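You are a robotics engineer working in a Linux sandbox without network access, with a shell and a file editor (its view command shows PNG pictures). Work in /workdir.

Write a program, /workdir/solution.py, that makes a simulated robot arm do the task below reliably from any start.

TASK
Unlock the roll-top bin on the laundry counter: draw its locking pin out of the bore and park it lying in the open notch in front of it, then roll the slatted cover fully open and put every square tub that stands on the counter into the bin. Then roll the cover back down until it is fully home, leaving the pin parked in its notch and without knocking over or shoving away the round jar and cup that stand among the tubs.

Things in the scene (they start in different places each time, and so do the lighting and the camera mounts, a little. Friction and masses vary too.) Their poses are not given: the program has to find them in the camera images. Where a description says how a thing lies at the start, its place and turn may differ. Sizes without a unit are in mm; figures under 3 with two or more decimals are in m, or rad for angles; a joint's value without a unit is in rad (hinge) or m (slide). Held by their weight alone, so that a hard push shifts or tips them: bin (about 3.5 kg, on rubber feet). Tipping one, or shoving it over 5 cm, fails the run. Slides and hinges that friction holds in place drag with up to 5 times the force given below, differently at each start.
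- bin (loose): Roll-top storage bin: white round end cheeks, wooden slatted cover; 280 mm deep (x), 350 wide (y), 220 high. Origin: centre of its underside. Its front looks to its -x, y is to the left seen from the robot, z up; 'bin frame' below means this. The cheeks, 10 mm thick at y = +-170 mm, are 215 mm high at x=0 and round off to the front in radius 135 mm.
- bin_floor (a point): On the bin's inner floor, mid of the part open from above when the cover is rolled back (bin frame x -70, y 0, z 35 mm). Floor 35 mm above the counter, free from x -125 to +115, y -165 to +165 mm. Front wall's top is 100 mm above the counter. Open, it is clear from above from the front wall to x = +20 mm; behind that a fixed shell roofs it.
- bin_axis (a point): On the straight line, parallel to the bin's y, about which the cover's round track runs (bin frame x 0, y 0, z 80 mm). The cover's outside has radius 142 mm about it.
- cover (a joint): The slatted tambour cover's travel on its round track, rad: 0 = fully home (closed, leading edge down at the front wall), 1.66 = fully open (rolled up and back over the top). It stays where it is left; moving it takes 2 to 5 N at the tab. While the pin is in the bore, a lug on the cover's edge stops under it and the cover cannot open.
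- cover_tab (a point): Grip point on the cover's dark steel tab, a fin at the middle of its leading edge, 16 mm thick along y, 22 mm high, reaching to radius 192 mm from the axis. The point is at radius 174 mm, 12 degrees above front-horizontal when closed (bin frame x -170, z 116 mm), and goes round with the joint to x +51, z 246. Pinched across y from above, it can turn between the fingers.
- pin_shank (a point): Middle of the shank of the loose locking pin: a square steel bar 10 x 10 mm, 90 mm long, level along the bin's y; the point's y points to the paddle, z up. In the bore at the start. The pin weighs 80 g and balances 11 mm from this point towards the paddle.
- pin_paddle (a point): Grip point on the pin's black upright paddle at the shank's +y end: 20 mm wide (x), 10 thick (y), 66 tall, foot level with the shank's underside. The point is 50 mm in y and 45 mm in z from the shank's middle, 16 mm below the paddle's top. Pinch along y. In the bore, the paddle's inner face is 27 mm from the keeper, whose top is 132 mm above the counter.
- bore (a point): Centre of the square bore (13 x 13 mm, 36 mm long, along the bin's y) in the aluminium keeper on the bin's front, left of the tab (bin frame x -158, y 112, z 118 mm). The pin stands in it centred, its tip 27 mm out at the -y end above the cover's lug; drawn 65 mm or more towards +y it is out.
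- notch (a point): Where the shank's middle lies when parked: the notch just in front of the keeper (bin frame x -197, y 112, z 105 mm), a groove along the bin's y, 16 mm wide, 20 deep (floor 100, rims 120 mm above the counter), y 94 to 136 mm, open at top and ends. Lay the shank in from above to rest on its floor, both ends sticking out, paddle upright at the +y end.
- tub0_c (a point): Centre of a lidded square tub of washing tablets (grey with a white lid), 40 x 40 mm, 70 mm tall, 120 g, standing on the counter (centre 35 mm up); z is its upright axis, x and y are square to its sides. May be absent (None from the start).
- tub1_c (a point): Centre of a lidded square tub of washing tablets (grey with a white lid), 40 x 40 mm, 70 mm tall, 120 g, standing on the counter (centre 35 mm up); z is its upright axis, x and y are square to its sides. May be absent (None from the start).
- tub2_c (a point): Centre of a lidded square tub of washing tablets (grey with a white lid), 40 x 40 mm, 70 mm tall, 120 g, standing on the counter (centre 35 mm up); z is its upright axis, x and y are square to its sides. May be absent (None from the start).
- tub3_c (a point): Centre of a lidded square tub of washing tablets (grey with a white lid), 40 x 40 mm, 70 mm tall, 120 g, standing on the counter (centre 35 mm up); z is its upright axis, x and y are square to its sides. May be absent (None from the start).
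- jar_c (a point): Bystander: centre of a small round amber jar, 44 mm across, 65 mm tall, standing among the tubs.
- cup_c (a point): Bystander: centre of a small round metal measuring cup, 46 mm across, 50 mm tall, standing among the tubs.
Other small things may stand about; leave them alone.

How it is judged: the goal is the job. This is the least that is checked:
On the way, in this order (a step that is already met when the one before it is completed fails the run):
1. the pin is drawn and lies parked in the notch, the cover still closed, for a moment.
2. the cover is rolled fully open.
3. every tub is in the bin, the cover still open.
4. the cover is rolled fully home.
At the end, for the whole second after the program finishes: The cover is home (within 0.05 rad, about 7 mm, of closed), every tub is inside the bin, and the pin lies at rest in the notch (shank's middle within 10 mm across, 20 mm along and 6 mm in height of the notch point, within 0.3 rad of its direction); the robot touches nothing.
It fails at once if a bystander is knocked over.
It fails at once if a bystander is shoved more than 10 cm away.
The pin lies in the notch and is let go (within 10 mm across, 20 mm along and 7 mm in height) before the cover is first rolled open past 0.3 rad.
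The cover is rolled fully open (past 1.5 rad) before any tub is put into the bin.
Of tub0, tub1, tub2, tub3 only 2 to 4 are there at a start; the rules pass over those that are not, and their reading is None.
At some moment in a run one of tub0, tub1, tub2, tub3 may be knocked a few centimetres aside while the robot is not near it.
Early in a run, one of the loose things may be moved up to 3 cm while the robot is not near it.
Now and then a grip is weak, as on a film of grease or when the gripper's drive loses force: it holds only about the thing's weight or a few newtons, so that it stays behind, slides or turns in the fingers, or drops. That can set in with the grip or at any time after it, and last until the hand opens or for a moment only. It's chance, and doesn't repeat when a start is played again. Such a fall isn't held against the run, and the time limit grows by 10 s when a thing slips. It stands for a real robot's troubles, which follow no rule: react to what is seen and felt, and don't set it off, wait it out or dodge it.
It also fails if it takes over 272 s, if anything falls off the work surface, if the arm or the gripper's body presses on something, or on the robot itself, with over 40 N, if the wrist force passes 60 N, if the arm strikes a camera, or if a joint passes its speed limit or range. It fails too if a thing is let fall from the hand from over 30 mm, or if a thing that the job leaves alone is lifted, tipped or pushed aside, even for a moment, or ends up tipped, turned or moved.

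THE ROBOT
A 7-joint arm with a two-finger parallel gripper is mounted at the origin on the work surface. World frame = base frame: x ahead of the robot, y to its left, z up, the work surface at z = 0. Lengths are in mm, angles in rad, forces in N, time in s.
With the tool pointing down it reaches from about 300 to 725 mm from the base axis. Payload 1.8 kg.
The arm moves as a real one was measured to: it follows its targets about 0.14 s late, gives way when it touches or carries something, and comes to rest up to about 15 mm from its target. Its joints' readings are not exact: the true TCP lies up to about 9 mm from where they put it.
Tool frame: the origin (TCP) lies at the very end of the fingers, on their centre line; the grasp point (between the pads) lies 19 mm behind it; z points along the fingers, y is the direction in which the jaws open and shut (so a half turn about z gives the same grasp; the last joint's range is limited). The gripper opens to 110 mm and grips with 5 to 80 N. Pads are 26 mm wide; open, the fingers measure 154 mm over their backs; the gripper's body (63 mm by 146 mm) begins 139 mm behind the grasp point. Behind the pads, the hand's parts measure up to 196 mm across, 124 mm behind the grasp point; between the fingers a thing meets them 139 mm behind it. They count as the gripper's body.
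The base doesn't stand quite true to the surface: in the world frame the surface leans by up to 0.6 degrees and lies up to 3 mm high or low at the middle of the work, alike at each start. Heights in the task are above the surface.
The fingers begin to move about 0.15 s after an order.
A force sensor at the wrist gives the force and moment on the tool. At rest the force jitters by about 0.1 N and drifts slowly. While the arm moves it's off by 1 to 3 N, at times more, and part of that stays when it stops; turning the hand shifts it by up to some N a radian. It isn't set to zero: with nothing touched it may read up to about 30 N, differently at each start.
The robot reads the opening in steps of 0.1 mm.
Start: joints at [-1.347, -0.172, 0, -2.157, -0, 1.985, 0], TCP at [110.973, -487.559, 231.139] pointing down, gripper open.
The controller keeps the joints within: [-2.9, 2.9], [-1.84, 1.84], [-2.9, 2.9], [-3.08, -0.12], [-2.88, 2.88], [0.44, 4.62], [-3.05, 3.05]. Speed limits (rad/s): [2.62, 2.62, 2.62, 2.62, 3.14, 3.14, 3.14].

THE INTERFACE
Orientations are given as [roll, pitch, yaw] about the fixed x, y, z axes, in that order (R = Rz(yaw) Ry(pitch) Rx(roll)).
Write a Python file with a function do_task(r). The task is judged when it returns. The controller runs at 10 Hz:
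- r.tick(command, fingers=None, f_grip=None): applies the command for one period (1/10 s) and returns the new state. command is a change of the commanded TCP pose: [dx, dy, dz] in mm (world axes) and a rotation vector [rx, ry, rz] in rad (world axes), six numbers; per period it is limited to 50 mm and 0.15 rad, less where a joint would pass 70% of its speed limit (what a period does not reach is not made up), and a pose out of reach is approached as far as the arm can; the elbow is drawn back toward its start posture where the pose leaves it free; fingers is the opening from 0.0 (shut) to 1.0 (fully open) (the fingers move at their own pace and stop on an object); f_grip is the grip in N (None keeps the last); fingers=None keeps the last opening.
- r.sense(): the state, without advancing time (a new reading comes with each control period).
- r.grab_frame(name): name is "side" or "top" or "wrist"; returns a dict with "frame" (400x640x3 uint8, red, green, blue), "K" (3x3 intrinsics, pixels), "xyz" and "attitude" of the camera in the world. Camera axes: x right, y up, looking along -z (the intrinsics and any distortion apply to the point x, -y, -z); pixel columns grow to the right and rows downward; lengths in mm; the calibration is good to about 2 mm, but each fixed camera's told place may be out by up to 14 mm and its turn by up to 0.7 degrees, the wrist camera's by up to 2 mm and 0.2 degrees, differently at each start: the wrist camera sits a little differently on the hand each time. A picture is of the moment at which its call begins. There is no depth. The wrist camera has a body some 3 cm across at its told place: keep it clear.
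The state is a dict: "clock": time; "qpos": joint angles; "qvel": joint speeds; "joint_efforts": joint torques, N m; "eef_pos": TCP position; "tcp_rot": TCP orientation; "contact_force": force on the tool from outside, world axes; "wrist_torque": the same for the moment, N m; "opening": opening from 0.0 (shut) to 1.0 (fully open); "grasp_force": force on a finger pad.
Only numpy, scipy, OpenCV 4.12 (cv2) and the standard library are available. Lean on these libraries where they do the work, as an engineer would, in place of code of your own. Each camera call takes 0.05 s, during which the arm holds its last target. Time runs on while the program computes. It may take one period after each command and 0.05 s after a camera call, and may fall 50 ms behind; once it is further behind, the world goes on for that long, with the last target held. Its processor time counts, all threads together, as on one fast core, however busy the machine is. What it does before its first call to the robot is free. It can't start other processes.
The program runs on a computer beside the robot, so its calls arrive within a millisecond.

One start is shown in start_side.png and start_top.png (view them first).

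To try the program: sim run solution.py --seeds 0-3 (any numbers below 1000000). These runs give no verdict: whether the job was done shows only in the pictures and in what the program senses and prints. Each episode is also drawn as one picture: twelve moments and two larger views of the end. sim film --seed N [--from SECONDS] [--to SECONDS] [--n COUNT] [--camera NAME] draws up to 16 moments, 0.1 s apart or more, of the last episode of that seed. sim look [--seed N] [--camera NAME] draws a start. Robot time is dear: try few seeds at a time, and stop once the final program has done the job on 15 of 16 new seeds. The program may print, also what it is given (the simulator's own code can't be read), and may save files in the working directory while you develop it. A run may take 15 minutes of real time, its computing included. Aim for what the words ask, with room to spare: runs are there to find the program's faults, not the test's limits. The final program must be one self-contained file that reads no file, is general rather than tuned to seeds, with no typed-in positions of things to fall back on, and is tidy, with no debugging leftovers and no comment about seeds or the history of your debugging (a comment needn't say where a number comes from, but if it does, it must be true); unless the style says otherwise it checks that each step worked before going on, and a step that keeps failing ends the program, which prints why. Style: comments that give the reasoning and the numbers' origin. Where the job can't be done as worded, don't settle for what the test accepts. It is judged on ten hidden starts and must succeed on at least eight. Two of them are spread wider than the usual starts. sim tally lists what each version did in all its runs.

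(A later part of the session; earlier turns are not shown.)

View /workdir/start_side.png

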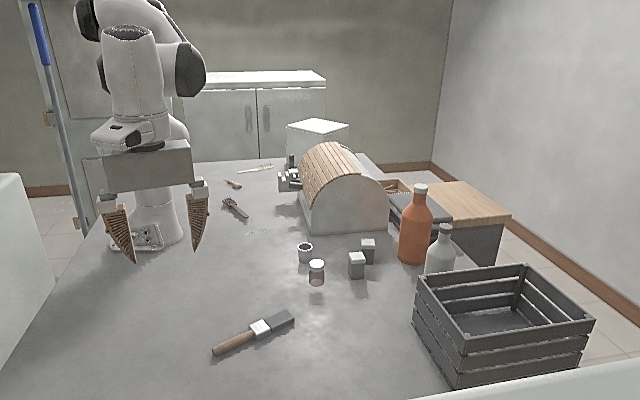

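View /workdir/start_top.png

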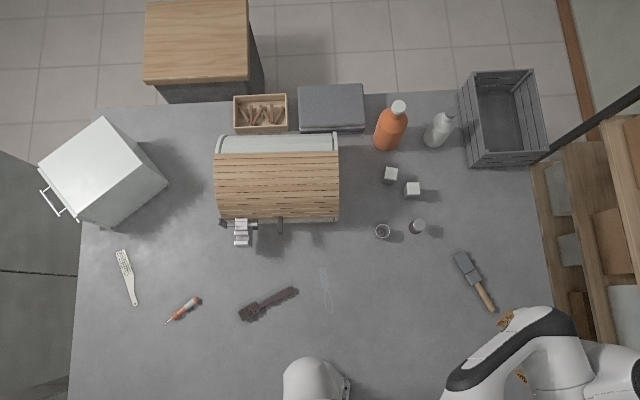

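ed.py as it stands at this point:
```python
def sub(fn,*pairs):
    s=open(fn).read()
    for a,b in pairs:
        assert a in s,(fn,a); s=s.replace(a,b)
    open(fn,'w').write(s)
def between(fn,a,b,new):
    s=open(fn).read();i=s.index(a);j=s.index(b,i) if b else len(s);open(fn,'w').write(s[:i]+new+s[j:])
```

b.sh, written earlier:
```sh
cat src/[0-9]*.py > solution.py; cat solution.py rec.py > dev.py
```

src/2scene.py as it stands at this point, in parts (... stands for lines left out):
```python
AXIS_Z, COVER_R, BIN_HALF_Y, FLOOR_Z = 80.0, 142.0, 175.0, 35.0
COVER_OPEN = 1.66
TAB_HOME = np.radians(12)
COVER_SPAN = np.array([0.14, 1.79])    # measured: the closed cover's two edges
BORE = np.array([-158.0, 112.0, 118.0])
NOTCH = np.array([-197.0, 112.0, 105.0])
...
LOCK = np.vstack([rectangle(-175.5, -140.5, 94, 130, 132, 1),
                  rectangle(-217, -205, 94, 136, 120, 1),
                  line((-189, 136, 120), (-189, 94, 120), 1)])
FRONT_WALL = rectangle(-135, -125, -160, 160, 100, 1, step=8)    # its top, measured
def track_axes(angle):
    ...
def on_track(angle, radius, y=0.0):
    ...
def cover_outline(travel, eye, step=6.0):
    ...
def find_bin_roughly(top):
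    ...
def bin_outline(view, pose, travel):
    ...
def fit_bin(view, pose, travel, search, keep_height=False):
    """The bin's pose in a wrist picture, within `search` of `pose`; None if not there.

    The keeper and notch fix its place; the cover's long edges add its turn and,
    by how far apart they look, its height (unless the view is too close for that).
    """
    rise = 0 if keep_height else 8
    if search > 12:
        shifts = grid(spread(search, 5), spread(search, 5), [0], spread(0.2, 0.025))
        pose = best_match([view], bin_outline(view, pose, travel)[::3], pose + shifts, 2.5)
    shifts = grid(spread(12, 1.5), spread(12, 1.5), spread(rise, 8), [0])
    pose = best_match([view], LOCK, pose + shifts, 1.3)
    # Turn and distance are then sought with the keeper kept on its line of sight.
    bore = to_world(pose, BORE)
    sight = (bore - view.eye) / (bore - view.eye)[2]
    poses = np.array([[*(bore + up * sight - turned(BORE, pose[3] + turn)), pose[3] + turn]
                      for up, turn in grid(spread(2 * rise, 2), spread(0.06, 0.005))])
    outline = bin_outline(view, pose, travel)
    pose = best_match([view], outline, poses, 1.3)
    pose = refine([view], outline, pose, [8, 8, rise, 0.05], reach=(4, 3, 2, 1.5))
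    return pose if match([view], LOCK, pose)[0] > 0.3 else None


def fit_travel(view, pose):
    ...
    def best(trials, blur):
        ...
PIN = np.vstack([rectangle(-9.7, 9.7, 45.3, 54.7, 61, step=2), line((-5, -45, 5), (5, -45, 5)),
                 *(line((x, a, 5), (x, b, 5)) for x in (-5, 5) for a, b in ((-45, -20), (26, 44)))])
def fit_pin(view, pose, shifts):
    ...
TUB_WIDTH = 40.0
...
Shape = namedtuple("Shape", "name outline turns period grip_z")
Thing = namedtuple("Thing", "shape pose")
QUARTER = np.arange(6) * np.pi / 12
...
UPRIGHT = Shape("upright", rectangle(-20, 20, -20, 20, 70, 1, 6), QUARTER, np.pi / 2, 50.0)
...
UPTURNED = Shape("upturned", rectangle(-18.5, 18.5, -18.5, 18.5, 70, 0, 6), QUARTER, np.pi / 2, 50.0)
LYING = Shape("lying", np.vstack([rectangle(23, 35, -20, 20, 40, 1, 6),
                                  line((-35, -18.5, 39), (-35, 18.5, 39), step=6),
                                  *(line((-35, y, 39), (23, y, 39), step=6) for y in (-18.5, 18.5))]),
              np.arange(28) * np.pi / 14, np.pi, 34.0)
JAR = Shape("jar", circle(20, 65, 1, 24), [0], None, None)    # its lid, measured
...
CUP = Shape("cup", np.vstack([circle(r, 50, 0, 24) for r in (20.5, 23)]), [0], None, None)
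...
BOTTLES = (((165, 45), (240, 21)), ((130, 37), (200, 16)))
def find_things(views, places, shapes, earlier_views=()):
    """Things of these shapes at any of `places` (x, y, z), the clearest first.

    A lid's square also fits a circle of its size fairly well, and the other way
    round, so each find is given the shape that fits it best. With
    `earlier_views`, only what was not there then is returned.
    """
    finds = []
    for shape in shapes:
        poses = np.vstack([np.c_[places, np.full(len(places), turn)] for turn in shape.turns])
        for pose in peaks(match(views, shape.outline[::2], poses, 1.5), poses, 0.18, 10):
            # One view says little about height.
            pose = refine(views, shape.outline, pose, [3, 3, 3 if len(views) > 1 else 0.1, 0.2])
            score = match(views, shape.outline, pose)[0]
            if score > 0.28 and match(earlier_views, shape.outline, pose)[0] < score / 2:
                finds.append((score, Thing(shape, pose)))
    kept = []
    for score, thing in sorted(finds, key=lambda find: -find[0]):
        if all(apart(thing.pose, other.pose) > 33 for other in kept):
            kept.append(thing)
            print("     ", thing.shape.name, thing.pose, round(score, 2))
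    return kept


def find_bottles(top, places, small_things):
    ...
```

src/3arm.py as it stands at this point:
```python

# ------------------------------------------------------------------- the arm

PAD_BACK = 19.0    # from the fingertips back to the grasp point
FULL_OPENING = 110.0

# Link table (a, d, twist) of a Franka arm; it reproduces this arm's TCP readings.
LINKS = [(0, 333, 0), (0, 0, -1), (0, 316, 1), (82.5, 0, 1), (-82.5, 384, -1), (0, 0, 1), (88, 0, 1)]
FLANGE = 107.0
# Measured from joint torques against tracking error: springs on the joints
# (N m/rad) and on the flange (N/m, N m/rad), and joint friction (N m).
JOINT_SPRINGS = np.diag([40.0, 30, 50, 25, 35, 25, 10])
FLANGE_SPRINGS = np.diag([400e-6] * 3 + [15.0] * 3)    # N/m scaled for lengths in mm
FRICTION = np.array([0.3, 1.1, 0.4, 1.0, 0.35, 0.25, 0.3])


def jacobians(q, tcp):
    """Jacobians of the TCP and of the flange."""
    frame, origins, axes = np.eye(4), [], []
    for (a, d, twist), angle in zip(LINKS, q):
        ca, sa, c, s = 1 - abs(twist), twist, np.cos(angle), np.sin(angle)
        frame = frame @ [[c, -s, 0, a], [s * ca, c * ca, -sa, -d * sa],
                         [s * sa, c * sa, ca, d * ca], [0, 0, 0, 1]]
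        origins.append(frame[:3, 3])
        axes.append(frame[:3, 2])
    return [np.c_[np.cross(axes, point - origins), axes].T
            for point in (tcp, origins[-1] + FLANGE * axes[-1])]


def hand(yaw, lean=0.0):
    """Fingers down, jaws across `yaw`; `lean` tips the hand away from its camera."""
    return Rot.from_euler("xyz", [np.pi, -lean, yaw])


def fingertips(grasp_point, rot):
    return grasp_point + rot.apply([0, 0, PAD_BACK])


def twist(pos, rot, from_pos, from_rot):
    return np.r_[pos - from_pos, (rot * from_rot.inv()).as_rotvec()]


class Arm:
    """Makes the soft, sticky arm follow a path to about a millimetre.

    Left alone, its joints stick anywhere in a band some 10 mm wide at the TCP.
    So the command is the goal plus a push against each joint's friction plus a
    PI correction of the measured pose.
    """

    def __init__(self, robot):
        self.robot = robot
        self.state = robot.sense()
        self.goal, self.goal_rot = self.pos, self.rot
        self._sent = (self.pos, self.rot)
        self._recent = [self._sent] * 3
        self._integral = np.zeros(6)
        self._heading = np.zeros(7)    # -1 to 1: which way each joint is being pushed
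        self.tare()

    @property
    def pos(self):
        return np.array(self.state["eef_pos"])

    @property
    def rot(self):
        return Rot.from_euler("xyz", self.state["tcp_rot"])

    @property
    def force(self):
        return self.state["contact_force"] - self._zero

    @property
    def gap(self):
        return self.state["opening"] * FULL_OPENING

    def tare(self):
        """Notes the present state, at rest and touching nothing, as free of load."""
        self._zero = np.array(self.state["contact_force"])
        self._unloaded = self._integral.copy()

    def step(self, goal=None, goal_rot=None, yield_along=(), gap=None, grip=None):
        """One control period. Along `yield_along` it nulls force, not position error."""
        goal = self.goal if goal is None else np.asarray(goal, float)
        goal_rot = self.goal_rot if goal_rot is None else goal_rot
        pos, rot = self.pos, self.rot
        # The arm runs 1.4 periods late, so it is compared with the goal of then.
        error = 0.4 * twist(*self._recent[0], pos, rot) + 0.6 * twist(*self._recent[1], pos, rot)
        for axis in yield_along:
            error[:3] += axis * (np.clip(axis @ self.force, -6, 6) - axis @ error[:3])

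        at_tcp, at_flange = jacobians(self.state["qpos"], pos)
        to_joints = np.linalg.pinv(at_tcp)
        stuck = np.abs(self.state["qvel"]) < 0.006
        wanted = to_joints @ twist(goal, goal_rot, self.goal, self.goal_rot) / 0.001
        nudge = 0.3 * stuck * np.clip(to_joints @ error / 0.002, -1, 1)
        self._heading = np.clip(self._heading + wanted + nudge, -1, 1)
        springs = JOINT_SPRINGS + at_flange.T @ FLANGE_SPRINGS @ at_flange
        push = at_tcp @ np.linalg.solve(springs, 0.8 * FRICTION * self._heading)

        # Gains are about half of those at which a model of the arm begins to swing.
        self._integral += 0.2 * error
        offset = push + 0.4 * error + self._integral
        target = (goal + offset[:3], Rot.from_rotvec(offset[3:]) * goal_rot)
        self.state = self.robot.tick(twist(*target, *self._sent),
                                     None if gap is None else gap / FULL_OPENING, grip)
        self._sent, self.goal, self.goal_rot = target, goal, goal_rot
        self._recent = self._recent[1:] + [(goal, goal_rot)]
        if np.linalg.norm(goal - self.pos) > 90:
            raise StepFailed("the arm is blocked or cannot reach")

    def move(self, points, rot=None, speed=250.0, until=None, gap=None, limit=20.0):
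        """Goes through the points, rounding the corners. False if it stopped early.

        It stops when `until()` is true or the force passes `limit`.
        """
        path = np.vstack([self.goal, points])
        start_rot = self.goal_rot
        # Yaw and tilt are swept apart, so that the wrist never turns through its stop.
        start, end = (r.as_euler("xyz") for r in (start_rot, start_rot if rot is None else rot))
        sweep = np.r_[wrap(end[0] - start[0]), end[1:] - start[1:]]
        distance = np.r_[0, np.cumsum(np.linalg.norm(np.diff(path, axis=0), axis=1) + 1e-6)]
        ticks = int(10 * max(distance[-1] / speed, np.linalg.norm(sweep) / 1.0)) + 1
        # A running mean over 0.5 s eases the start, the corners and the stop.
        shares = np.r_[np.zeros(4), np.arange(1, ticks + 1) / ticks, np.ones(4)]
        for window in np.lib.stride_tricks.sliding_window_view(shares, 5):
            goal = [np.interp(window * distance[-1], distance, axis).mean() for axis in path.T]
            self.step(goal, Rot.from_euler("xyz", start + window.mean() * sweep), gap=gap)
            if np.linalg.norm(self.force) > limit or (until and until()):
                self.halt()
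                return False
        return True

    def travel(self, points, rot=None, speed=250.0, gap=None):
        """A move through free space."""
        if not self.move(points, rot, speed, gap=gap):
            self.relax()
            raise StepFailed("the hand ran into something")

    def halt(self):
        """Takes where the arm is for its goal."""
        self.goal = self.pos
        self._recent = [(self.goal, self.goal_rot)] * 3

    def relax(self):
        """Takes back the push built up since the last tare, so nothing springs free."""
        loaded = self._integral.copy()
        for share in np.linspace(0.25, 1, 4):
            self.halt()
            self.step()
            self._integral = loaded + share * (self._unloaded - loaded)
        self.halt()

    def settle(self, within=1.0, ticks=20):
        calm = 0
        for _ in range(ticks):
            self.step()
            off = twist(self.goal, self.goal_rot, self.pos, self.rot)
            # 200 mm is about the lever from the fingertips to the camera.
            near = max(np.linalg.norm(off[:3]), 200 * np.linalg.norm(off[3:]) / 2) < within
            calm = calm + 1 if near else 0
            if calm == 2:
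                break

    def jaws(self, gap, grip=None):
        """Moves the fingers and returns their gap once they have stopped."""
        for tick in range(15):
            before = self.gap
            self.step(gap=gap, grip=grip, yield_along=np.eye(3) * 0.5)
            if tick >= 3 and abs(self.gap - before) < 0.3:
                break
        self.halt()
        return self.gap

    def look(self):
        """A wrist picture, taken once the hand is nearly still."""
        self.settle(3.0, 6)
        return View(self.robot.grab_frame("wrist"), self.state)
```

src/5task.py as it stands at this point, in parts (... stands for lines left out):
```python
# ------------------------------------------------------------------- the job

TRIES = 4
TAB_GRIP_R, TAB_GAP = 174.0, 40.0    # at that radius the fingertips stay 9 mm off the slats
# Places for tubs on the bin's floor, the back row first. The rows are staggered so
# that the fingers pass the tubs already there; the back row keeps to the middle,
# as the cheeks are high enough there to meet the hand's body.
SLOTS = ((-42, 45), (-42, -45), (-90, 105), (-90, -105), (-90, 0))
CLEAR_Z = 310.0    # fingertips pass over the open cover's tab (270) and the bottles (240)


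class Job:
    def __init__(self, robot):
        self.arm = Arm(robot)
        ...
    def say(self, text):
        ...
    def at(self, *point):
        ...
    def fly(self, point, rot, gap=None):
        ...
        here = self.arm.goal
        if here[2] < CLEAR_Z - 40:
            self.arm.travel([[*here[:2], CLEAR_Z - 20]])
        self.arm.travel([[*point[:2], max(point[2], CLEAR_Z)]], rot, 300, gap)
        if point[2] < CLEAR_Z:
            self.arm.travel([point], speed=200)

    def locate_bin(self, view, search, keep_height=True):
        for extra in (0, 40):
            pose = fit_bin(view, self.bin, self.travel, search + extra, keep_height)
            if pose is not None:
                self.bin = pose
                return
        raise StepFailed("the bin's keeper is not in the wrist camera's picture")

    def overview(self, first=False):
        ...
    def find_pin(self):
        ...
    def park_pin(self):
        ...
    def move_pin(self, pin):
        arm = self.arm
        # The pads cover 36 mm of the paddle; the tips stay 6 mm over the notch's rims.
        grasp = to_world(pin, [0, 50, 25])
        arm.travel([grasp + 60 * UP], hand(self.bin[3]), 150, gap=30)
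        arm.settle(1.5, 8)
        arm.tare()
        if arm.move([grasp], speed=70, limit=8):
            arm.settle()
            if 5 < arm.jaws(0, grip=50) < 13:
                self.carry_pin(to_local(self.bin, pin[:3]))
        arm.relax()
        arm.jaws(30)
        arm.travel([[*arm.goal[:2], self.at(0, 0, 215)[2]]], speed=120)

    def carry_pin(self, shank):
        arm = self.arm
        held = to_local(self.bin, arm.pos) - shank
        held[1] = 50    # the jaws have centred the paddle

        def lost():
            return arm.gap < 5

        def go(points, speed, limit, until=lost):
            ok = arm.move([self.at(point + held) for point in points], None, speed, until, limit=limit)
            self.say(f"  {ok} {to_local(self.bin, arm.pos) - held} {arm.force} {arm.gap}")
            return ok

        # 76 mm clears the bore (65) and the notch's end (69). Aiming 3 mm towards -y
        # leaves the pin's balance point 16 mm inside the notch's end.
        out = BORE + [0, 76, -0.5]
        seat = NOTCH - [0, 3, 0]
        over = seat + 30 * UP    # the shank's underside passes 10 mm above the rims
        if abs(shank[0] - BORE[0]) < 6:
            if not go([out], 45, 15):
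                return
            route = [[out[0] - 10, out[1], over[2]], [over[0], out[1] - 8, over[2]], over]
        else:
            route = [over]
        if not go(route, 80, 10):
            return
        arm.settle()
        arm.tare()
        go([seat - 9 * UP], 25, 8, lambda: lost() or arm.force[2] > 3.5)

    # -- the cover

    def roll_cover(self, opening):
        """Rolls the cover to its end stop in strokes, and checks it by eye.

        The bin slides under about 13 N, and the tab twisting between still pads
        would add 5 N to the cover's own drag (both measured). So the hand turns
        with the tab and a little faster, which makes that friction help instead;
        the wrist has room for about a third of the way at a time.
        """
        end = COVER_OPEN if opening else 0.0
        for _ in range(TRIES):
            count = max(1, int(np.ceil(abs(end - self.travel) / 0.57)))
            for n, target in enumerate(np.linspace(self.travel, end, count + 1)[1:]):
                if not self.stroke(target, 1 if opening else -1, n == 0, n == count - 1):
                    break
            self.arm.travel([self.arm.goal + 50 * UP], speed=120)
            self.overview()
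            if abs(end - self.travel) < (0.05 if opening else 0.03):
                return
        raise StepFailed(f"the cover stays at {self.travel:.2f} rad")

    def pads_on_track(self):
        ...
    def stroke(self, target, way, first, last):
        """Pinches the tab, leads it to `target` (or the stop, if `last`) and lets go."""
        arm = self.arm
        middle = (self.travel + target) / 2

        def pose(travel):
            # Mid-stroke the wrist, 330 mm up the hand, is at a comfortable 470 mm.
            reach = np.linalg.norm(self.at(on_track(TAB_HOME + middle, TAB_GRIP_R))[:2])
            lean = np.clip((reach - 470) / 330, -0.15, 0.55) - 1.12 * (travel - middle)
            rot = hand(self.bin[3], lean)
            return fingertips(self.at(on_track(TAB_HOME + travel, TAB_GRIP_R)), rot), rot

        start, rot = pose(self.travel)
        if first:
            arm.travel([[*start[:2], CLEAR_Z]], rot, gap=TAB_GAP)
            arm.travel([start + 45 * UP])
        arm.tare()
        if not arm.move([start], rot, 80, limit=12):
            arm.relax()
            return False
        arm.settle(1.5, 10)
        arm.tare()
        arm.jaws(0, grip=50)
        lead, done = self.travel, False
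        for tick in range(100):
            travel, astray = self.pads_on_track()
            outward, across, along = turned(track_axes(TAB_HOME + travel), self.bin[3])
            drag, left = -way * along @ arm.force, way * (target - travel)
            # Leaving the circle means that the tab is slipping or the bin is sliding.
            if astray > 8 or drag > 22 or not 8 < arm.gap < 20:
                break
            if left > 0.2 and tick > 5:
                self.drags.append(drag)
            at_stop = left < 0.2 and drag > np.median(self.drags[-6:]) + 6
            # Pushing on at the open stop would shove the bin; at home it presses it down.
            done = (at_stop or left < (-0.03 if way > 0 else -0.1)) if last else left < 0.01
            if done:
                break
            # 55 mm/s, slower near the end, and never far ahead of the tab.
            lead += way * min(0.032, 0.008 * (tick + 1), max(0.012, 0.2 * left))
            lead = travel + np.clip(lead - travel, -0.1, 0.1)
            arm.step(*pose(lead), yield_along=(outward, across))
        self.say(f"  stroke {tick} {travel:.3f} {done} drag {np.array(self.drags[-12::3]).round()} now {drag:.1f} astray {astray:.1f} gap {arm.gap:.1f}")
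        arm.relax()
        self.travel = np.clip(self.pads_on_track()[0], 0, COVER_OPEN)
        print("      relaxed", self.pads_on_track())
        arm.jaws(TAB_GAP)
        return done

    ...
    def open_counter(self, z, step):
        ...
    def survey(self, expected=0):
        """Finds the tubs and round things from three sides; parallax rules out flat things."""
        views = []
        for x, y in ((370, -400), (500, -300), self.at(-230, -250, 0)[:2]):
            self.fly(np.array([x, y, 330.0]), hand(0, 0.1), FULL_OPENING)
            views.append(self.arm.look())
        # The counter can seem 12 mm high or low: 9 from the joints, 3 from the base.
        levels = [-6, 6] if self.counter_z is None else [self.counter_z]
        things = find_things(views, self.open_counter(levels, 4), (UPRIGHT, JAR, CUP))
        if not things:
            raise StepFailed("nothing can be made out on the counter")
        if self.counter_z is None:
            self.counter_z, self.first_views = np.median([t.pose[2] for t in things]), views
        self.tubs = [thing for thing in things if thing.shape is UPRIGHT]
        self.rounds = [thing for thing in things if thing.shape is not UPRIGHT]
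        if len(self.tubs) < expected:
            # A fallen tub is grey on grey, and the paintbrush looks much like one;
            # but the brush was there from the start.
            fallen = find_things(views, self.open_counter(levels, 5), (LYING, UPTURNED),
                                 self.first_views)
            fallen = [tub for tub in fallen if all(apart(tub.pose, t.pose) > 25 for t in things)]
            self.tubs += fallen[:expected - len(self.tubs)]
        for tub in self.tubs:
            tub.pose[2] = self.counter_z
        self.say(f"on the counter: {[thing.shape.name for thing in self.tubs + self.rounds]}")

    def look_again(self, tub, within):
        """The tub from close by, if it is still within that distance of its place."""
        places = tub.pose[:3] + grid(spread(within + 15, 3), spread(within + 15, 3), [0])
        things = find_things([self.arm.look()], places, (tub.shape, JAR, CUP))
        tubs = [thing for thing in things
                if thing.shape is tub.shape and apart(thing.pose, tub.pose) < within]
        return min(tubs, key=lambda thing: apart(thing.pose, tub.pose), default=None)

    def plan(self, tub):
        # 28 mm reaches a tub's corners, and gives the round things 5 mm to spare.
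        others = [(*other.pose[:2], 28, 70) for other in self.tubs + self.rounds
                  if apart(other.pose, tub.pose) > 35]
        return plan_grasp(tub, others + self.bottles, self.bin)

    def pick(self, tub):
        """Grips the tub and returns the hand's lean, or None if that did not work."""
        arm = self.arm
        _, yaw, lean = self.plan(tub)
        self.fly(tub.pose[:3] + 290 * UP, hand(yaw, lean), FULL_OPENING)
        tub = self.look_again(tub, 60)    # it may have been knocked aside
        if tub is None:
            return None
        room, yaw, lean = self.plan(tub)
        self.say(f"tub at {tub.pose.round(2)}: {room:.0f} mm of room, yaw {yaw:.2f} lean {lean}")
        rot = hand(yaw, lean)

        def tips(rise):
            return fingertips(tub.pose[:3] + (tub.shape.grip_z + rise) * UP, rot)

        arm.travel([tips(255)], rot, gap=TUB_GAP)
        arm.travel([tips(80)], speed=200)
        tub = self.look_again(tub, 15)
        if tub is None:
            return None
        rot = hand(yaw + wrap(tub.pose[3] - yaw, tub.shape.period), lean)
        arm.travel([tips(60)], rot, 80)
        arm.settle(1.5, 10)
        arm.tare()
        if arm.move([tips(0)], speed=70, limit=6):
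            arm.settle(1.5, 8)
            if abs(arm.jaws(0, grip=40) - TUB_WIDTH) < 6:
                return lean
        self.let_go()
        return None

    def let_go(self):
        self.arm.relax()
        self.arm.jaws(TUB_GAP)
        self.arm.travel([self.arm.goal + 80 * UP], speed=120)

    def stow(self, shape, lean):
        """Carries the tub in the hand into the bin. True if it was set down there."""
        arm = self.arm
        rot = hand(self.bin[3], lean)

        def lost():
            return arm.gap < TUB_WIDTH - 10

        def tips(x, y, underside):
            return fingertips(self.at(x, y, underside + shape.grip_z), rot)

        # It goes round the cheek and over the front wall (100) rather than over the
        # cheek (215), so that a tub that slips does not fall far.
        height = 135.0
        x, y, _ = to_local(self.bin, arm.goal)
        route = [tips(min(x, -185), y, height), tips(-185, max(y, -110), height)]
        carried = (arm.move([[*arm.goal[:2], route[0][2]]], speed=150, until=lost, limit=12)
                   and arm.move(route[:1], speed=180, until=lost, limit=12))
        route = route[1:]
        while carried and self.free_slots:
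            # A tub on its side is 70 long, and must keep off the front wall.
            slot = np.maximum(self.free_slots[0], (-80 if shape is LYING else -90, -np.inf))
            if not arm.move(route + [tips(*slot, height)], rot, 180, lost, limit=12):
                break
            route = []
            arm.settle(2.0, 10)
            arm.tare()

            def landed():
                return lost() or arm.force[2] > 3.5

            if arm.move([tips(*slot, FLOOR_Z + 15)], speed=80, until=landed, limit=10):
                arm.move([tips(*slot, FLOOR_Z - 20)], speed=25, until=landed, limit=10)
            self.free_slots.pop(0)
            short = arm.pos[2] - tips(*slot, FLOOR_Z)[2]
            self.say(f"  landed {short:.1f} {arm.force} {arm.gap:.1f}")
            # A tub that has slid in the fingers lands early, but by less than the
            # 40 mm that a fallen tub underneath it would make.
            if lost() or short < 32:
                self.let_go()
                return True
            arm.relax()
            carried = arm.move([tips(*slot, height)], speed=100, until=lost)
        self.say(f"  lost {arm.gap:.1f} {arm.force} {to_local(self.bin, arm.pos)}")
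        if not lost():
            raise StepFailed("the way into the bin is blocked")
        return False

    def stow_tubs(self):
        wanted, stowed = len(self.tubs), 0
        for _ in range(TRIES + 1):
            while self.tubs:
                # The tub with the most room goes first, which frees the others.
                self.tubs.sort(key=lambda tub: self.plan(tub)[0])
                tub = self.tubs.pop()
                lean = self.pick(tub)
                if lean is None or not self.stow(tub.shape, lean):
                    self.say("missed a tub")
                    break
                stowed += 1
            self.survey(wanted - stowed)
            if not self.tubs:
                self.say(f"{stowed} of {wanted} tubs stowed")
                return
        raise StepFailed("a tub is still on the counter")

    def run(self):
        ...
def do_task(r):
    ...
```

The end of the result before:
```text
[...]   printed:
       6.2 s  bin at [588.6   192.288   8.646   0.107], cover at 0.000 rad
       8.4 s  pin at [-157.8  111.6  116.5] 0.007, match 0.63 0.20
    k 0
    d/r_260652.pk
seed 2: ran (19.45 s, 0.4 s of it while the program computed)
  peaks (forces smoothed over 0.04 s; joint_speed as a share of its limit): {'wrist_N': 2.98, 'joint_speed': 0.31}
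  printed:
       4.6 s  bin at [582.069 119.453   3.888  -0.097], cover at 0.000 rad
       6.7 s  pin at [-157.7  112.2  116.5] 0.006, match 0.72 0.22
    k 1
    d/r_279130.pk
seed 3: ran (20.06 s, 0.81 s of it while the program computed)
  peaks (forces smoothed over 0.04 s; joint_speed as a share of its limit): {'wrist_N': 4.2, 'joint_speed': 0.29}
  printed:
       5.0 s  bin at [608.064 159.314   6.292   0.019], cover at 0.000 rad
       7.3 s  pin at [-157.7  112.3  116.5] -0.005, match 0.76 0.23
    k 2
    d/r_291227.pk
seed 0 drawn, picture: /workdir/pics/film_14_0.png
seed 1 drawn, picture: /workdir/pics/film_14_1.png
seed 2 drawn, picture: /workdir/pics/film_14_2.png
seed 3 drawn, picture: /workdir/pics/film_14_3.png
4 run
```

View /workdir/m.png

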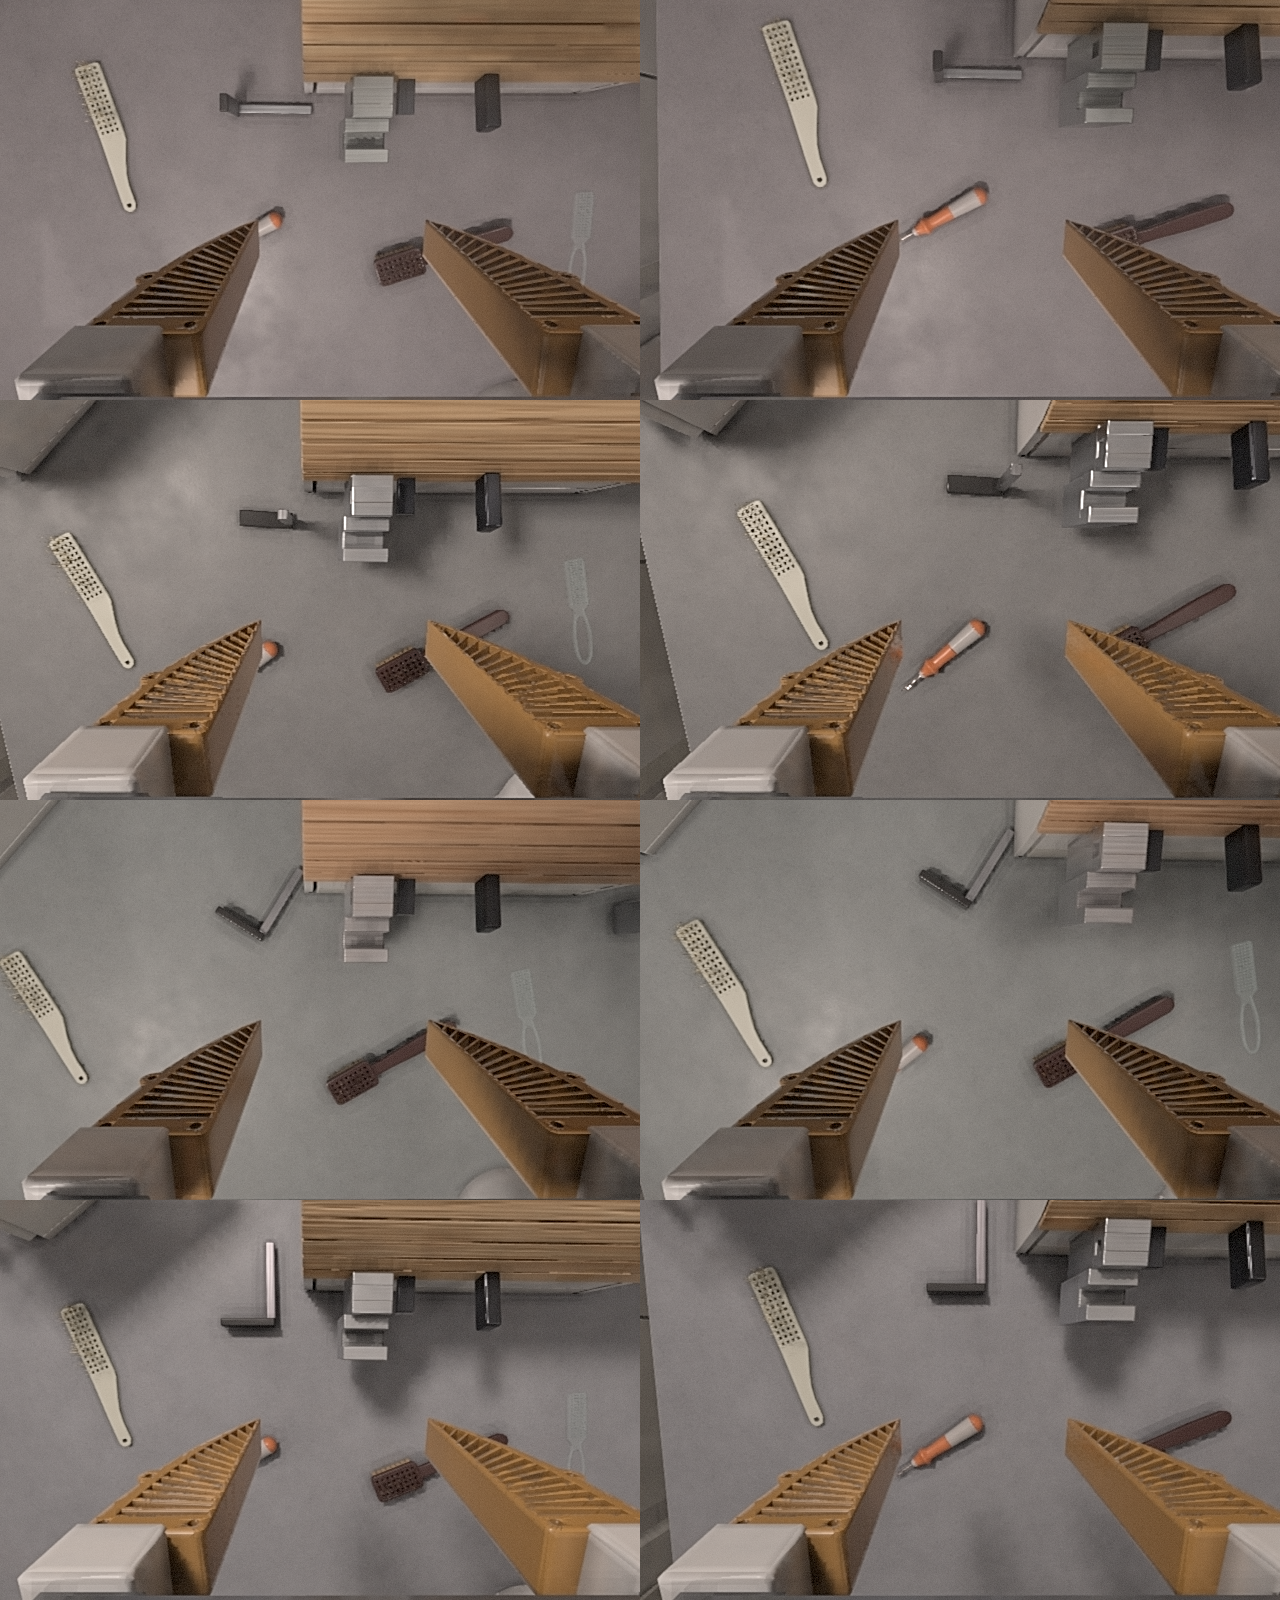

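```bash
cd /workdir; mkdir -p pindrop; mv d/r_* pindrop/; python3 - <<'E'
from ed import *
sub('src/2scene.py',('''        if all(apart(thing.pose, other.pose) > 33 for other in kept):
''','''        # There is only one jar and one cup.
        second = thing.shape.period is None and any(o.shape is thing.shape for o in kept)
        if not second and all(apart(thing.pose, other.pose) > 33 for other in kept):
'''),("[0] > 0.3 else None","[0] > 0.25 else None"))
sub('src/3arm.py',('''    def look(self):''','''    def grasp(self, width, grip, open_gap):
        """Closes on a thing of that width; takes hold anew if the grip feels weak."""
        for _ in range(3):
            # Measured: the pads give about 2 mm, and more on an edge.
            if not width - 7 < self.jaws(0, grip) < width + 4:
                return False
            if self.state["grasp_force"] > 0.7 * grip:
                break
            self.jaws(open_gap)
        return True

    def look(self):'''))
sub('src/5task.py',("5 < arm.jaws(0, grip=50) < 13","arm.grasp(10, 50, 30)"),("abs(arm.jaws(0, grip=40) - TUB_WIDTH) < 6","arm.grasp(TUB_WIDTH, 40, TUB_GAP)"),("arm.jaws(0, grip=50)\n","arm.grasp(16, 50, TAB_GAP)\n"),
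("((-42, 45), (-42, -45), (-90, 105), (-90, -105), (-90, 0))","((-42, 42), (-42, -42), (-90, 92), (-90, -92), (-90, 0))"),
("np.median(self.drags[-6:]) + 6","np.median(self.drags[-6:]) + (6 if way > 0 else 9)"),("else 0.03)","else 0.035)"),
('        print("      relaxed", self.pads_on_track())\n',''))
between('src/5task.py','    def look_again','    def pick','''    def look_again(self, tub, within):
        """The tub from close by, if it is within that distance of its place; and its neighbours."""
        reach = within + 40
        places = tub.pose[:3] + grid(spread(reach, 3), spread(reach, 3), [0])
        things = find_things([self.arm.look()], places, (tub.shape, JAR, CUP))
        strays = [thing for thing in things if thing.shape is tub.shape
                  and apart(thing.pose, tub.pose) < within
                  and all(apart(thing.pose, other.pose) > 20 for other in self.tubs)]
        return min(strays, key=lambda thing: apart(thing.pose, tub.pose), default=None), things

    def plan(self, tub, neighbours=()):
        # 28 mm reaches a tub's corners, and gives the round things 5 mm to spare.
        others = [(*other.pose[:2], 28, 70) for other in (*self.tubs, *self.rounds, *neighbours)
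                  if apart(other.pose, tub.pose) > 35]
        return plan_grasp(tub, others + self.bottles, self.bin)

''')
sub('src/5task.py',("self.fly(tub.pose[:3] + 290 * UP,","self.fly([*tub.pose[:2], CLEAR_Z],"),("tub = self.look_again(tub, 60)    # it may have been knocked aside","tub, neighbours = self.look_again(tub, 90)    # it may have been knocked aside"),
("        room, yaw, lean = self.plan(tub)","        room, yaw, lean = self.plan(tub, neighbours)"),("tub = self.look_again(tub, 15)","tub, _ = self.look_again(tub, 15)"),("arm.travel([tips(255)], rot","arm.travel([[*tips(0)[:2], CLEAR_Z]], rot"),
("np.array([x, y, 330.0])","[x, y, 330]"))
between('src/5task.py','    def fly(','    def locate_bin','''    def fly(self, point, rot, gap):
        """Straight up, then across above everything to a point at least CLEAR_Z high."""
        if self.arm.goal[2] < CLEAR_Z - 25:
            self.arm.travel([[*self.arm.goal[:2], CLEAR_Z - 15]])
        self.arm.travel([point], rot, 300, gap)

''')
between('src/5task.py','    def let_go','    def stow_tubs','''    def let_go(self):
        self.arm.relax()
        self.arm.jaws(TUB_WIDTH + 13)
        self.arm.travel([self.arm.goal + 80 * UP], speed=120)

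    def stow(self, shape, lean):
        """Carries the tub in the hand into the bin. False if it was lost on the way."""
        arm = self.arm
        rot = hand(self.bin[3], lean)

        def lost():
            return arm.gap < TUB_WIDTH - 10

        def landed():
            return lost() or arm.force[2] > 3.5

        def tips(x, y, underside):
            return fingertips(self.at(x, y, underside + shape.grip_z), rot)

        # It goes round the cheek (215 high) and over the front wall (100), so that a
        # tub that slips does not fall far. If that way is blocked, it tries higher.
        for height in (140, 170, 200):
            if not self.free_slots:
                break
            # A tub on its side is 70 long, and must keep off the front wall.
            slot = np.maximum(self.free_slots[0], (-80 if shape is LYING else -90, -np.inf))
            x, y, _ = to_local(self.bin, arm.goal)
            route = [[*arm.goal[:2], tips(x, y, height)[2]]]
            if x > -185 and y < -BIN_HALF_Y:    # beside the bin: forward before turning
                route.append(tips(-185, min(y, -240), height))
            entry = [tips(-185, -110, height)] if y < -110 else []
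            if (arm.move(route[:1], speed=150, until=lost, limit=14)
                    and all(arm.move([p], speed=200, until=lost, limit=14) for p in route[1:])
                    and arm.move(entry + [tips(*slot, height)], rot, 200, lost, limit=14)):
                arm.settle(2.0, 10)
                arm.tare()
                if arm.move([tips(*slot, FLOOR_Z + 12)], speed=90, until=landed, limit=10):
                    arm.move([tips(*slot, FLOOR_Z - 20)], speed=25, until=landed, limit=10)
                self.free_slots.pop(0)
                self.say(f"  landed {arm.pos[2] - tips(*slot, FLOOR_Z)[2]:.1f} {arm.force} {arm.gap:.1f}")
                # A tub that has slid in the fingers lands early, but by less than the
                # 40 mm that a fallen tub underneath it would make.
                if lost() or arm.pos[2] < tips(*slot, FLOOR_Z + 32)[2]:
                    self.let_go()
                    return True
            self.say(f"  stopped {arm.gap:.1f} {arm.force} {to_local(self.bin, arm.pos)}")
            if lost():
                return False
            arm.relax()
        raise StepFailed("the way into the bin is blocked")

''')
between('src/5task.py','    def carry_pin','    # -- the cover','''    def carry_pin(self, shank):
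        """Takes the gripped pin, whose middle is at `shank` (bin frame), to the notch."""
        arm = self.arm
        held = to_local(self.bin, arm.pos) - shank
        held[1] = 50    # the jaws have centred the paddle

        def lost():
            return arm.gap < 4

        def weak_in_bore():
            drawn = to_local(self.bin, arm.pos)[1] - held[1] - BORE[1]
            return arm.state["grasp_force"] < 0.7 * PIN_GRIP and drawn < 50

        def go(points, speed, limit, until=lost):
            ok = arm.move([self.at(point + held) for point in points], None, speed, until, limit=limit)
            self.say(f"  {ok} {to_local(self.bin, arm.pos) - held} {arm.force} {arm.gap:.1f}")
            return ok

        # 76 mm clears the bore (65) and the notch's end (69). Aiming 2 mm towards -y
        # leaves the pin's balance point 15 mm inside the notch's end.
        out = BORE + [0, 76, -0.5]
        seat = NOTCH - [0, 2, 0]
        over = seat + 32 * UP    # the shank's underside passes 12 mm above the rims
        route = [over]
        if abs(shank[0] - BORE[0]) < 6:
            if not go([out], 50, 15, lambda: lost() or weak_in_bore()):
                if not lost():    # back to where the bore holds it, for a new grip
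                    go([shank], 50, 15)
                return
            route = [[out[0] - 10, out[1], over[2]], [over[0], out[1] - 8, over[2]], over]
        if not go(route, 90, 6) and not lost():
            # It has slid down in the fingers and met the notch's end: lift it over.
            here = to_local(self.bin, arm.pos) - held
            arm.relax()
            go([here + [0, 8, 0], here + [0, 8, 25], over + 25 * UP], 60, 12)
        if not lost():
            arm.settle(ticks=12)
            arm.tare()
            go([seat - 9 * UP], 25, 8, lambda: lost() or arm.force[2] > 3.5)

''')
sub('src/5task.py',("arm.grasp(10, 50, 30)","arm.grasp(10, PIN_GRIP, PIN_GAP)"),("gap=30)","gap=PIN_GAP)"),("arm.jaws(30)","arm.jaws(PIN_GAP)"),("TRIES = 4\n","TRIES = 4\nPIN_GRIP, PIN_GAP = 50.0, 30.0\n"))
E
sh b.sh; time sim run dev.py --seeds 7-14 > o1.txt; grep -v "^        " o1.txt | grep -v "stroke.*True\|True \["
```

```text
seed 7: ran (169.87 s, 10.53 s of it while the program computed)
  peaks (forces smoothed over 0.04 s; joint_speed as a share of its limit): {'wrist_N': 13.57, 'joint_speed': 0.55}
  printed:
       7.4 s  on the counter: ['upright', 'upright', 'upright', 'jar', 'cup']
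      13.8 s  bin at [599.336 103.014   4.765  -0.062], cover at 0.000 rad
      15.8 s  pin at [-157.6  112.   116.5] 0.002, match 0.78 0.30
      19.6 s    False [-157.669  111.685  116.514] [ 0.093 -0.458 -0.556] 9.0
      23.5 s  pin at [-158.   111.9  116.5] 0.008, match 0.78 0.29
      34.0 s    False [-196.385  109.988  102.953] [-0.712 -0.368  3.748] 7.5
      37.3 s  pin at [-195.8  108.7  105. ] 0.007, match 0.22 0.73
      37.3 s  pin parked
      58.2 s  bin at [600.88  104.435   4.765  -0.061], cover at 1.660 rad
      61.1 s  tub at [ 349.57 -300.25    1.58    1.22]: 24 mm of room, yaw -0.35 lean 0.15
      74.7 s    landed 1.0 [-4.389 -1.245 11.115] 38.0
      80.9 s  tub at [ 483.72 -487.35    1.59    0.61]: 42 mm of room, yaw 0.61 lean 0.15
      87.5 s    stopped 12.0 [0.419 1.193 0.991] [ -78.417 -597.773   80.483]
      87.5 s  missed a tub
      93.5 s  on the counter: ['upright', 'upright', 'jar', 'cup']
      96.8 s  tub at [ 484.59 -489.77    1.58    0.62]: 53 mm of room, yaw 0.62 lean 0.15
     112.3 s    landed 1.2 [-3.603 -0.458  9.426] 37.9
     117.6 s  tub at [ 396.35 -389.72    1.59    0.21]: 76 mm of room, yaw 0.21 lean 0.15
     132.2 s    landed 0.5 [-0.196 -0.849  3.753] 38.6
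     141.7 s  on the counter: ['jar', 'cup']
     141.7 s  3 of 3 tubs stowed
     146.2 s  bin at [600.751 104.267   4.765  -0.06 ], cover at 1.660 rad
     167.8 s  bin at [599.197 104.564   4.765  -0.065], cover at 0.000 rad
     167.8 s  done
    d/r_255403.pk
seed 8: ran (167.49 s, 8.14 s of it while the program computed)
  peaks (forces smoothed over 0.04 s; joint_speed as a share of its limit): {'wrist_N': 14.98, 'joint_speed': 0.65}
  printed:
       7.6 s  on the counter: ['upright', 'upright', 'upright', 'upright', 'jar', 'cup']
      14.0 s  bin at [622.366 210.958   8.786   0.071], cover at 0.000 rad
      16.1 s  pin at [-157.6  111.1  116.5] 0.003, match 0.70 0.23
      26.7 s    False [-196.787  110.109  102.608] [-0.796 -0.669  4.64 ] 7.9
      30.0 s  pin at [-196.3  109.5  105. ] 0.001, match 0.19 0.65
      30.0 s  pin parked
      52.0 s  bin at [623.406 211.74    8.786   0.069], cover at 1.655 rad
      55.1 s  tub at [ 329.33 -377.41   -0.72    1.14]: 37 mm of room, yaw -0.44 lean 0.15
      70.0 s    landed -3.4 [-1.    -0.426  5.142] 38.0
      75.8 s  tub at [ 411.41 -385.73   -0.72   -0.17]: 37 mm of room, yaw -0.17 lean 0.15
      89.9 s    landed -1.4 [-0.676 -0.424  4.018] 37.9
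      95.1 s  tub at [ 474.72 -260.33   -0.72    1.14]: 17 mm of room, yaw -0.43 lean 0.15
     109.8 s    landed -4.0 [-1.558  0.118  4.924] 38.0
     116.2 s  tub at [ 511.19 -327.7    -0.72    0.83]: 34 mm of room, yaw 0.83 lean 0.15
     131.2 s    landed -5.2 [-0.756 -0.651  4.781] 37.9
     140.3 s  on the counter: ['jar', 'cup']
     140.3 s  4 of 4 tubs stowed
     143.7 s  bin at [623.156 211.377   8.786   0.068], cover at 1.660 rad
     165.8 s  bin at [621.344 212.487   8.786   0.065], cover at 0.010 rad
     165.8 s  done
    d/r_296588.pk
seed 9: ran (156.75 s, 8.2 s of it while the program computed)
  peaks (forces smoothed over 0.04 s; joint_speed as a share of its limit): {'wrist_N': 12.4, 'joint_speed': 0.54}
  printed:
       7.2 s  on the counter: ['upright', 'upright', 'upright', 'upright', 'jar', 'cup']
      13.0 s  bin at [624.209  21.167   5.367   0.065], cover at 0.000 rad
      15.1 s  pin at [-158.1  112.3  116.5] 0.004, match 0.61 0.27
      25.6 s    False [-196.644  110.028  102.999] [-0.736 -0.627  6.21 ] 7.9
      28.5 s  pin at [-196.4  107.4  105. ] -0.008, match 0.14 0.56
      28.5 s  pin parked
      49.2 s  bin at [625.824  23.347   5.367   0.068], cover at 1.660 rad
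      51.5 s  tub at [ 392.69 -303.39   -2.13    0.92]: 51 mm of room, yaw -0.65 lean 0.15
      64.9 s    landed -4.0 [-0.293  0.136  3.591] 38.0
      70.4 s  tub at [ 556.15 -369.28   -2.13    0.89]: 30 mm of room, yaw 0.89 lean 0.15
      84.8 s    landed -4.4 [-1.915  0.49   6.096] 38.0
      89.5 s  tub at [379.25 -73.27  -2.13   0.52]: 22 mm of room, yaw -1.05 lean 0.15
     103.6 s    landed -5.4 [-0.916 -0.69   3.619] 38.0
     108.5 s  tub at [ 518.89 -271.15   -2.13    0.29]: 21 mm of room, yaw 0.29 lean 0.15
     122.0 s    landed -5.6 [-0.931  0.179  3.81 ] 37.9
     130.0 s  on the counter: ['jar', 'cup']
     130.0 s  4 of 4 tubs stowed
     132.8 s  bin at [625.805  22.931   5.367   0.068], cover at 1.660 rad
     154.9 s  bin at [624.594  22.212   5.367   0.063], cover at 0.000 rad
     154.9 s  done
    d/r_280258.pk
seed 10: ran (147.86 s, 9.11 s of it while the program computed)
  peaks (forces smoothed over 0.04 s; joint_speed as a share of its limit): {'wrist_N': 12.54, 'joint_speed': 0.53}
  printed:
       8.9 s  on the counter: ['upright', 'upright', 'upright', 'jar', 'cup']
      15.1 s  bin at [591.689 123.645   5.876  -0.084], cover at 0.000 rad
      17.2 s  pin at [-157.7  111.7  116.5] 0.000, match 0.63 0.26
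      27.8 s    False [-196.76   110.193  103.08 ] [-0.692 -0.743  6.118] 7.9
      31.1 s  pin at [-195.4  110.7  105. ] 0.013, match 0.24 0.58
      31.1 s  pin parked
      51.7 s  bin at [592.988 125.468   5.876  -0.083], cover at 1.660 rad
      55.2 s  tub at [ 424.96 -464.51    0.73    0.35]: 65 mm of room, yaw 0.35 lean 0.15
      70.9 s    landed 0.7 [-1.421 -0.488  4.794] 38.0
      76.2 s  tub at [ 437.93 -258.51    0.73    0.01]: 64 mm of room, yaw 0.01 lean 0.15
      90.4 s    landed -1.9 [-2.867 -0.369  9.908] 38.0
      96.0 s  tub at [ 520.03 -376.85    0.73    0.52]: 39 mm of room, yaw -1.05 lean 0.15
     111.6 s    landed 0.0 [-1.102 -0.713  4.674] 38.0
     121.2 s  on the counter: ['jar', 'cup']
     121.2 s  3 of 3 tubs stowed
     124.4 s  bin at [592.837 125.025   5.876  -0.085], cover at 1.660 rad
     146.2 s  bin at [591.795 125.978   5.876  -0.089], cover at 0.000 rad
     146.2 s  done
    d/r_302248.pk
seed 11: ran (175.77 s, 5.83 s of it while the program computed)
  peaks (forces smoothed over 0.04 s; joint_speed as a share of its limit): {'wrist_N': 15.81, 'joint_speed': 0.58}
  printed:
       8.0 s  on the counter: ['upright', 'upright', 'upright', 'upright', 'jar', 'cup']
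      12.3 s  bin at [528.848 252.779   7.18   -0.109], cover at 0.000 rad
      14.4 s  pin at [-157.8  111.7  116.5] -0.000, match 0.62 0.24
      24.9 s    False [-196.704  110.408  103.241] [-0.666 -0.418  4.511] 7.9
      28.2 s  pin at [-196.2  108.8  105. ] -0.003, match 0.18 0.67
      28.2 s  pin parked
      49.6 s  bin at [529.182 252.481   7.18   -0.106], cover at 1.660 rad
      53.1 s  tub at [ 372.33 -287.34   -6.51    1.  ]: 23 mm of room, yaw 1.00 lean 0.15
      72.1 s    landed -7.2 [-1.243 -0.52   4.228] 38.0
      78.4 s  tub at [ 485.8  -359.27   -6.51    0.51]: 28 mm of room, yaw 0.51 lean 0.15
      95.1 s    landed -8.7 [-0.296 -0.361  3.681] 37.9
     100.4 s  tub at [ 425.48 -217.95   -6.51    0.57]: 61 mm of room, yaw 0.57 lean 0.15
     115.9 s    landed -7.8 [-0.17  -0.317  4.017] 38.0
     122.3 s  tub at [ 627.24 -318.84   -6.51    0.3 ]: 15 mm of room, yaw 0.30 lean 0.3
     138.9 s    landed -10.2 [-1.197  0.127  4.812] 37.9
     149.0 s  on the counter: ['jar', 'cup']
     149.0 s  4 of 4 tubs stowed
     152.3 s  bin at [529.161 252.316   7.18   -0.107], cover at 1.660 rad
     174.3 s  bin at [527.344 253.075   7.18   -0.109], cover at 0.010 rad
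     174.3 s  done
    d/r_267439.pk
seed 12: ran (167.17 s, 18.57 s of it while the program computed)
  peaks (forces smoothed over 0.04 s; joint_speed as a share of its limit): {'wrist_N': 13.93, 'joint_speed': 0.68}
  printed:
       6.6 s  on the counter: ['upright', 'upright', 'upright', 'jar', 'cup']
      11.3 s  bin at [639.893 198.457   7.145  -0.073], cover at 0.000 rad
      13.5 s  pin at [-157.5  112.4  116.5] -0.004, match 0.66 0.24
      24.9 s    False [-196.862  110.098  102.697] [-0.058 -0.587  4.576] 7.9
      28.2 s  pin at [-197.   109.2  105. ] -0.003, match 0.31 0.66
      28.2 s  pin parked
      49.3 s  bin at [641.227 198.385   7.145  -0.071], cover at 1.660 rad
      53.3 s  missed a tub
      58.6 s  on the counter: ['upright', 'upright', 'upturned', 'jar', 'cup']
      65.7 s  tub at [ 656.23 -304.3     1.38    0.12]: -4 mm of room, yaw -1.45 lean 0.45
      81.3 s    landed -0.2 [-1.602 -0.589  5.162] 38.2
      87.3 s  tub at [ 650.32 -335.62    1.38    0.29]: -22 mm of room, yaw -1.28 lean 0.15
      91.2 s  missed a tub
      98.1 s  on the counter: ['upright', 'upturned', 'jar', 'cup']
     105.3 s  tub at [ 649.42 -377.53    1.38    0.56]: -19 mm of room, yaw -1.01 lean 0.3
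     121.3 s    landed 2.6 [-1.904 -0.834  4.283] 37.9
     127.0 s  tub at [ 710.28 -380.84    1.38    0.48]: -13 mm of room, yaw 0.48 lean 0.45
     130.0 s  missed a tub
     136.8 s  on the counter: ['jar', 'cup']
     136.8 s  2 of 3 tubs stowed
     143.6 s  bin at [641.067 198.265   7.145  -0.072], cover at 1.660 rad
     165.7 s  bin at [640.051 199.608   7.145  -0.074], cover at 0.000 rad
     165.7 s  done
    d/r_280164.pk
seed 13: ran (116.72 s, 5.07 s of it while the program computed)
  peaks (forces smoothed over 0.04 s; joint_speed as a share of its limit): {'wrist_N': 24.16, 'joint_speed': 0.57}
  printed:
       6.6 s  on the counter: ['upright', 'upright', 'upright', 'upright', 'jar', 'cup']
      11.3 s  bin at [638.774 125.495   6.161  -0.057], cover at 0.000 rad
      13.5 s  pin at [-158.3  112.   116.5] 0.000, match 0.64 0.20
      24.1 s    False [-196.664  110.136  103.024] [-0.596 -0.382  4.607] 7.9
      27.4 s  pin at [-195.5  107.8  105. ] 0.003, match 0.19 0.70
      27.4 s  pin parked
      48.9 s  bin at [640.605 126.089   6.161  -0.051], cover at 1.660 rad
      52.5 s  tub at [ 566.78 -376.35    1.2     0.6 ]: 57 mm of room, yaw 0.60 lean 0.15
      68.1 s    landed 0.2 [-0.795  0.131  4.269] 37.9
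      73.6 s  tub at [ 421.2  -349.68    1.2    -0.07]: 32 mm of room, yaw 1.50 lean 0.15
      87.6 s    landed 0.2 [-1.35  -0.223  4.694] 37.9
      93.5 s  tub at [ 562.38 -197.39    1.2     0.87]: 20 mm of room, yaw -2.27 lean 0.15
     108.1 s    landed -0.5 [-0.618 -0.554  3.681] 38.1
     113.0 s  tub at [620.22 -78.32   1.2    0.83]: -13 mm of room, yaw 0.83 lean 0.45
    Stopped: the hand ran into something.
    d/r_299009.pk
seed 14: ran (162.52 s, 6.97 s of it while the program computed)
  peaks (forces smoothed over 0.04 s; joint_speed as a share of its limit): {'wrist_N': 13.23, 'joint_speed': 0.58}
  printed:
       7.5 s  on the counter: ['upright', 'upright', 'upright', 'upright', 'cup', 'jar']
      13.0 s  bin at [612.624 145.207   4.358   0.091], cover at 0.000 rad
      15.1 s  pin at [-157.3  113.1  116.5] -0.011, match 0.74 0.30
      25.6 s    False [-196.711  110.109  102.673] [-1.478 -0.82   4.677] 7.9
      28.9 s  pin at [-196.   108.6  105. ] -0.009, match 0.20 0.65
      28.9 s  pin parked
      49.4 s  bin at [613.483 146.882   4.358   0.095], cover at 1.640 rad
      51.8 s  tub at [ 529.8  -136.05   -0.24    1.33]: 39 mm of room, yaw 1.33 lean 0.15
      65.9 s    landed -1.5 [-0.552  0.22   3.513] 38.8
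      72.0 s  tub at [ 558.23 -447.59   -0.24    1.37]: 27 mm of room, yaw -0.21 lean 0.15
      87.3 s    landed -1.2 [-0.602 -0.226  4.407] 38.3
      93.0 s  tub at [ 425.41 -418.4    -0.24    0.11]: 21 mm of room, yaw -1.46 lean 0.15
     107.4 s    landed 1.1 [-2.759 -1.574 10.033] 38.0
     113.3 s  tub at [ 541.98 -296.73   -0.24    1.1 ]: 40 mm of room, yaw 1.10 lean 0.15
     127.5 s    landed -1.3 [-0.644  0.066  5.103] 37.9
     136.1 s  on the counter: ['cup', 'jar']
     136.1 s  4 of 4 tubs stowed
     139.4 s  bin at [614.027 145.354   4.358   0.09 ], cover at 1.660 rad
     161.0 s  bin at [612.494 146.088   4.358   0.092], cover at 0.000 rad
     161.0 s  done
    d/r_294791.pk
seed 7 drawn, picture: /workdir/pics/film_22_7.png
seed 8 drawn, picture: /workdir/pics/film_22_8.png
seed 9 drawn, picture: /workdir/pics/film_22_9.png
seed 10 drawn, picture: /workdir/pics/film_22_10.png
seed 11 drawn, picture: /workdir/pics/film_22_11.png
seed 12 drawn, picture: /workdir/pics/film_22_12.png
seed 13 drawn, picture: /workdir/pics/film_22_13.png
seed 14 drawn, picture: /workdir/pics/film_22_14.png
8 run

real	7m36.502s
user	0m0.045s
sys	0m0.025s
```

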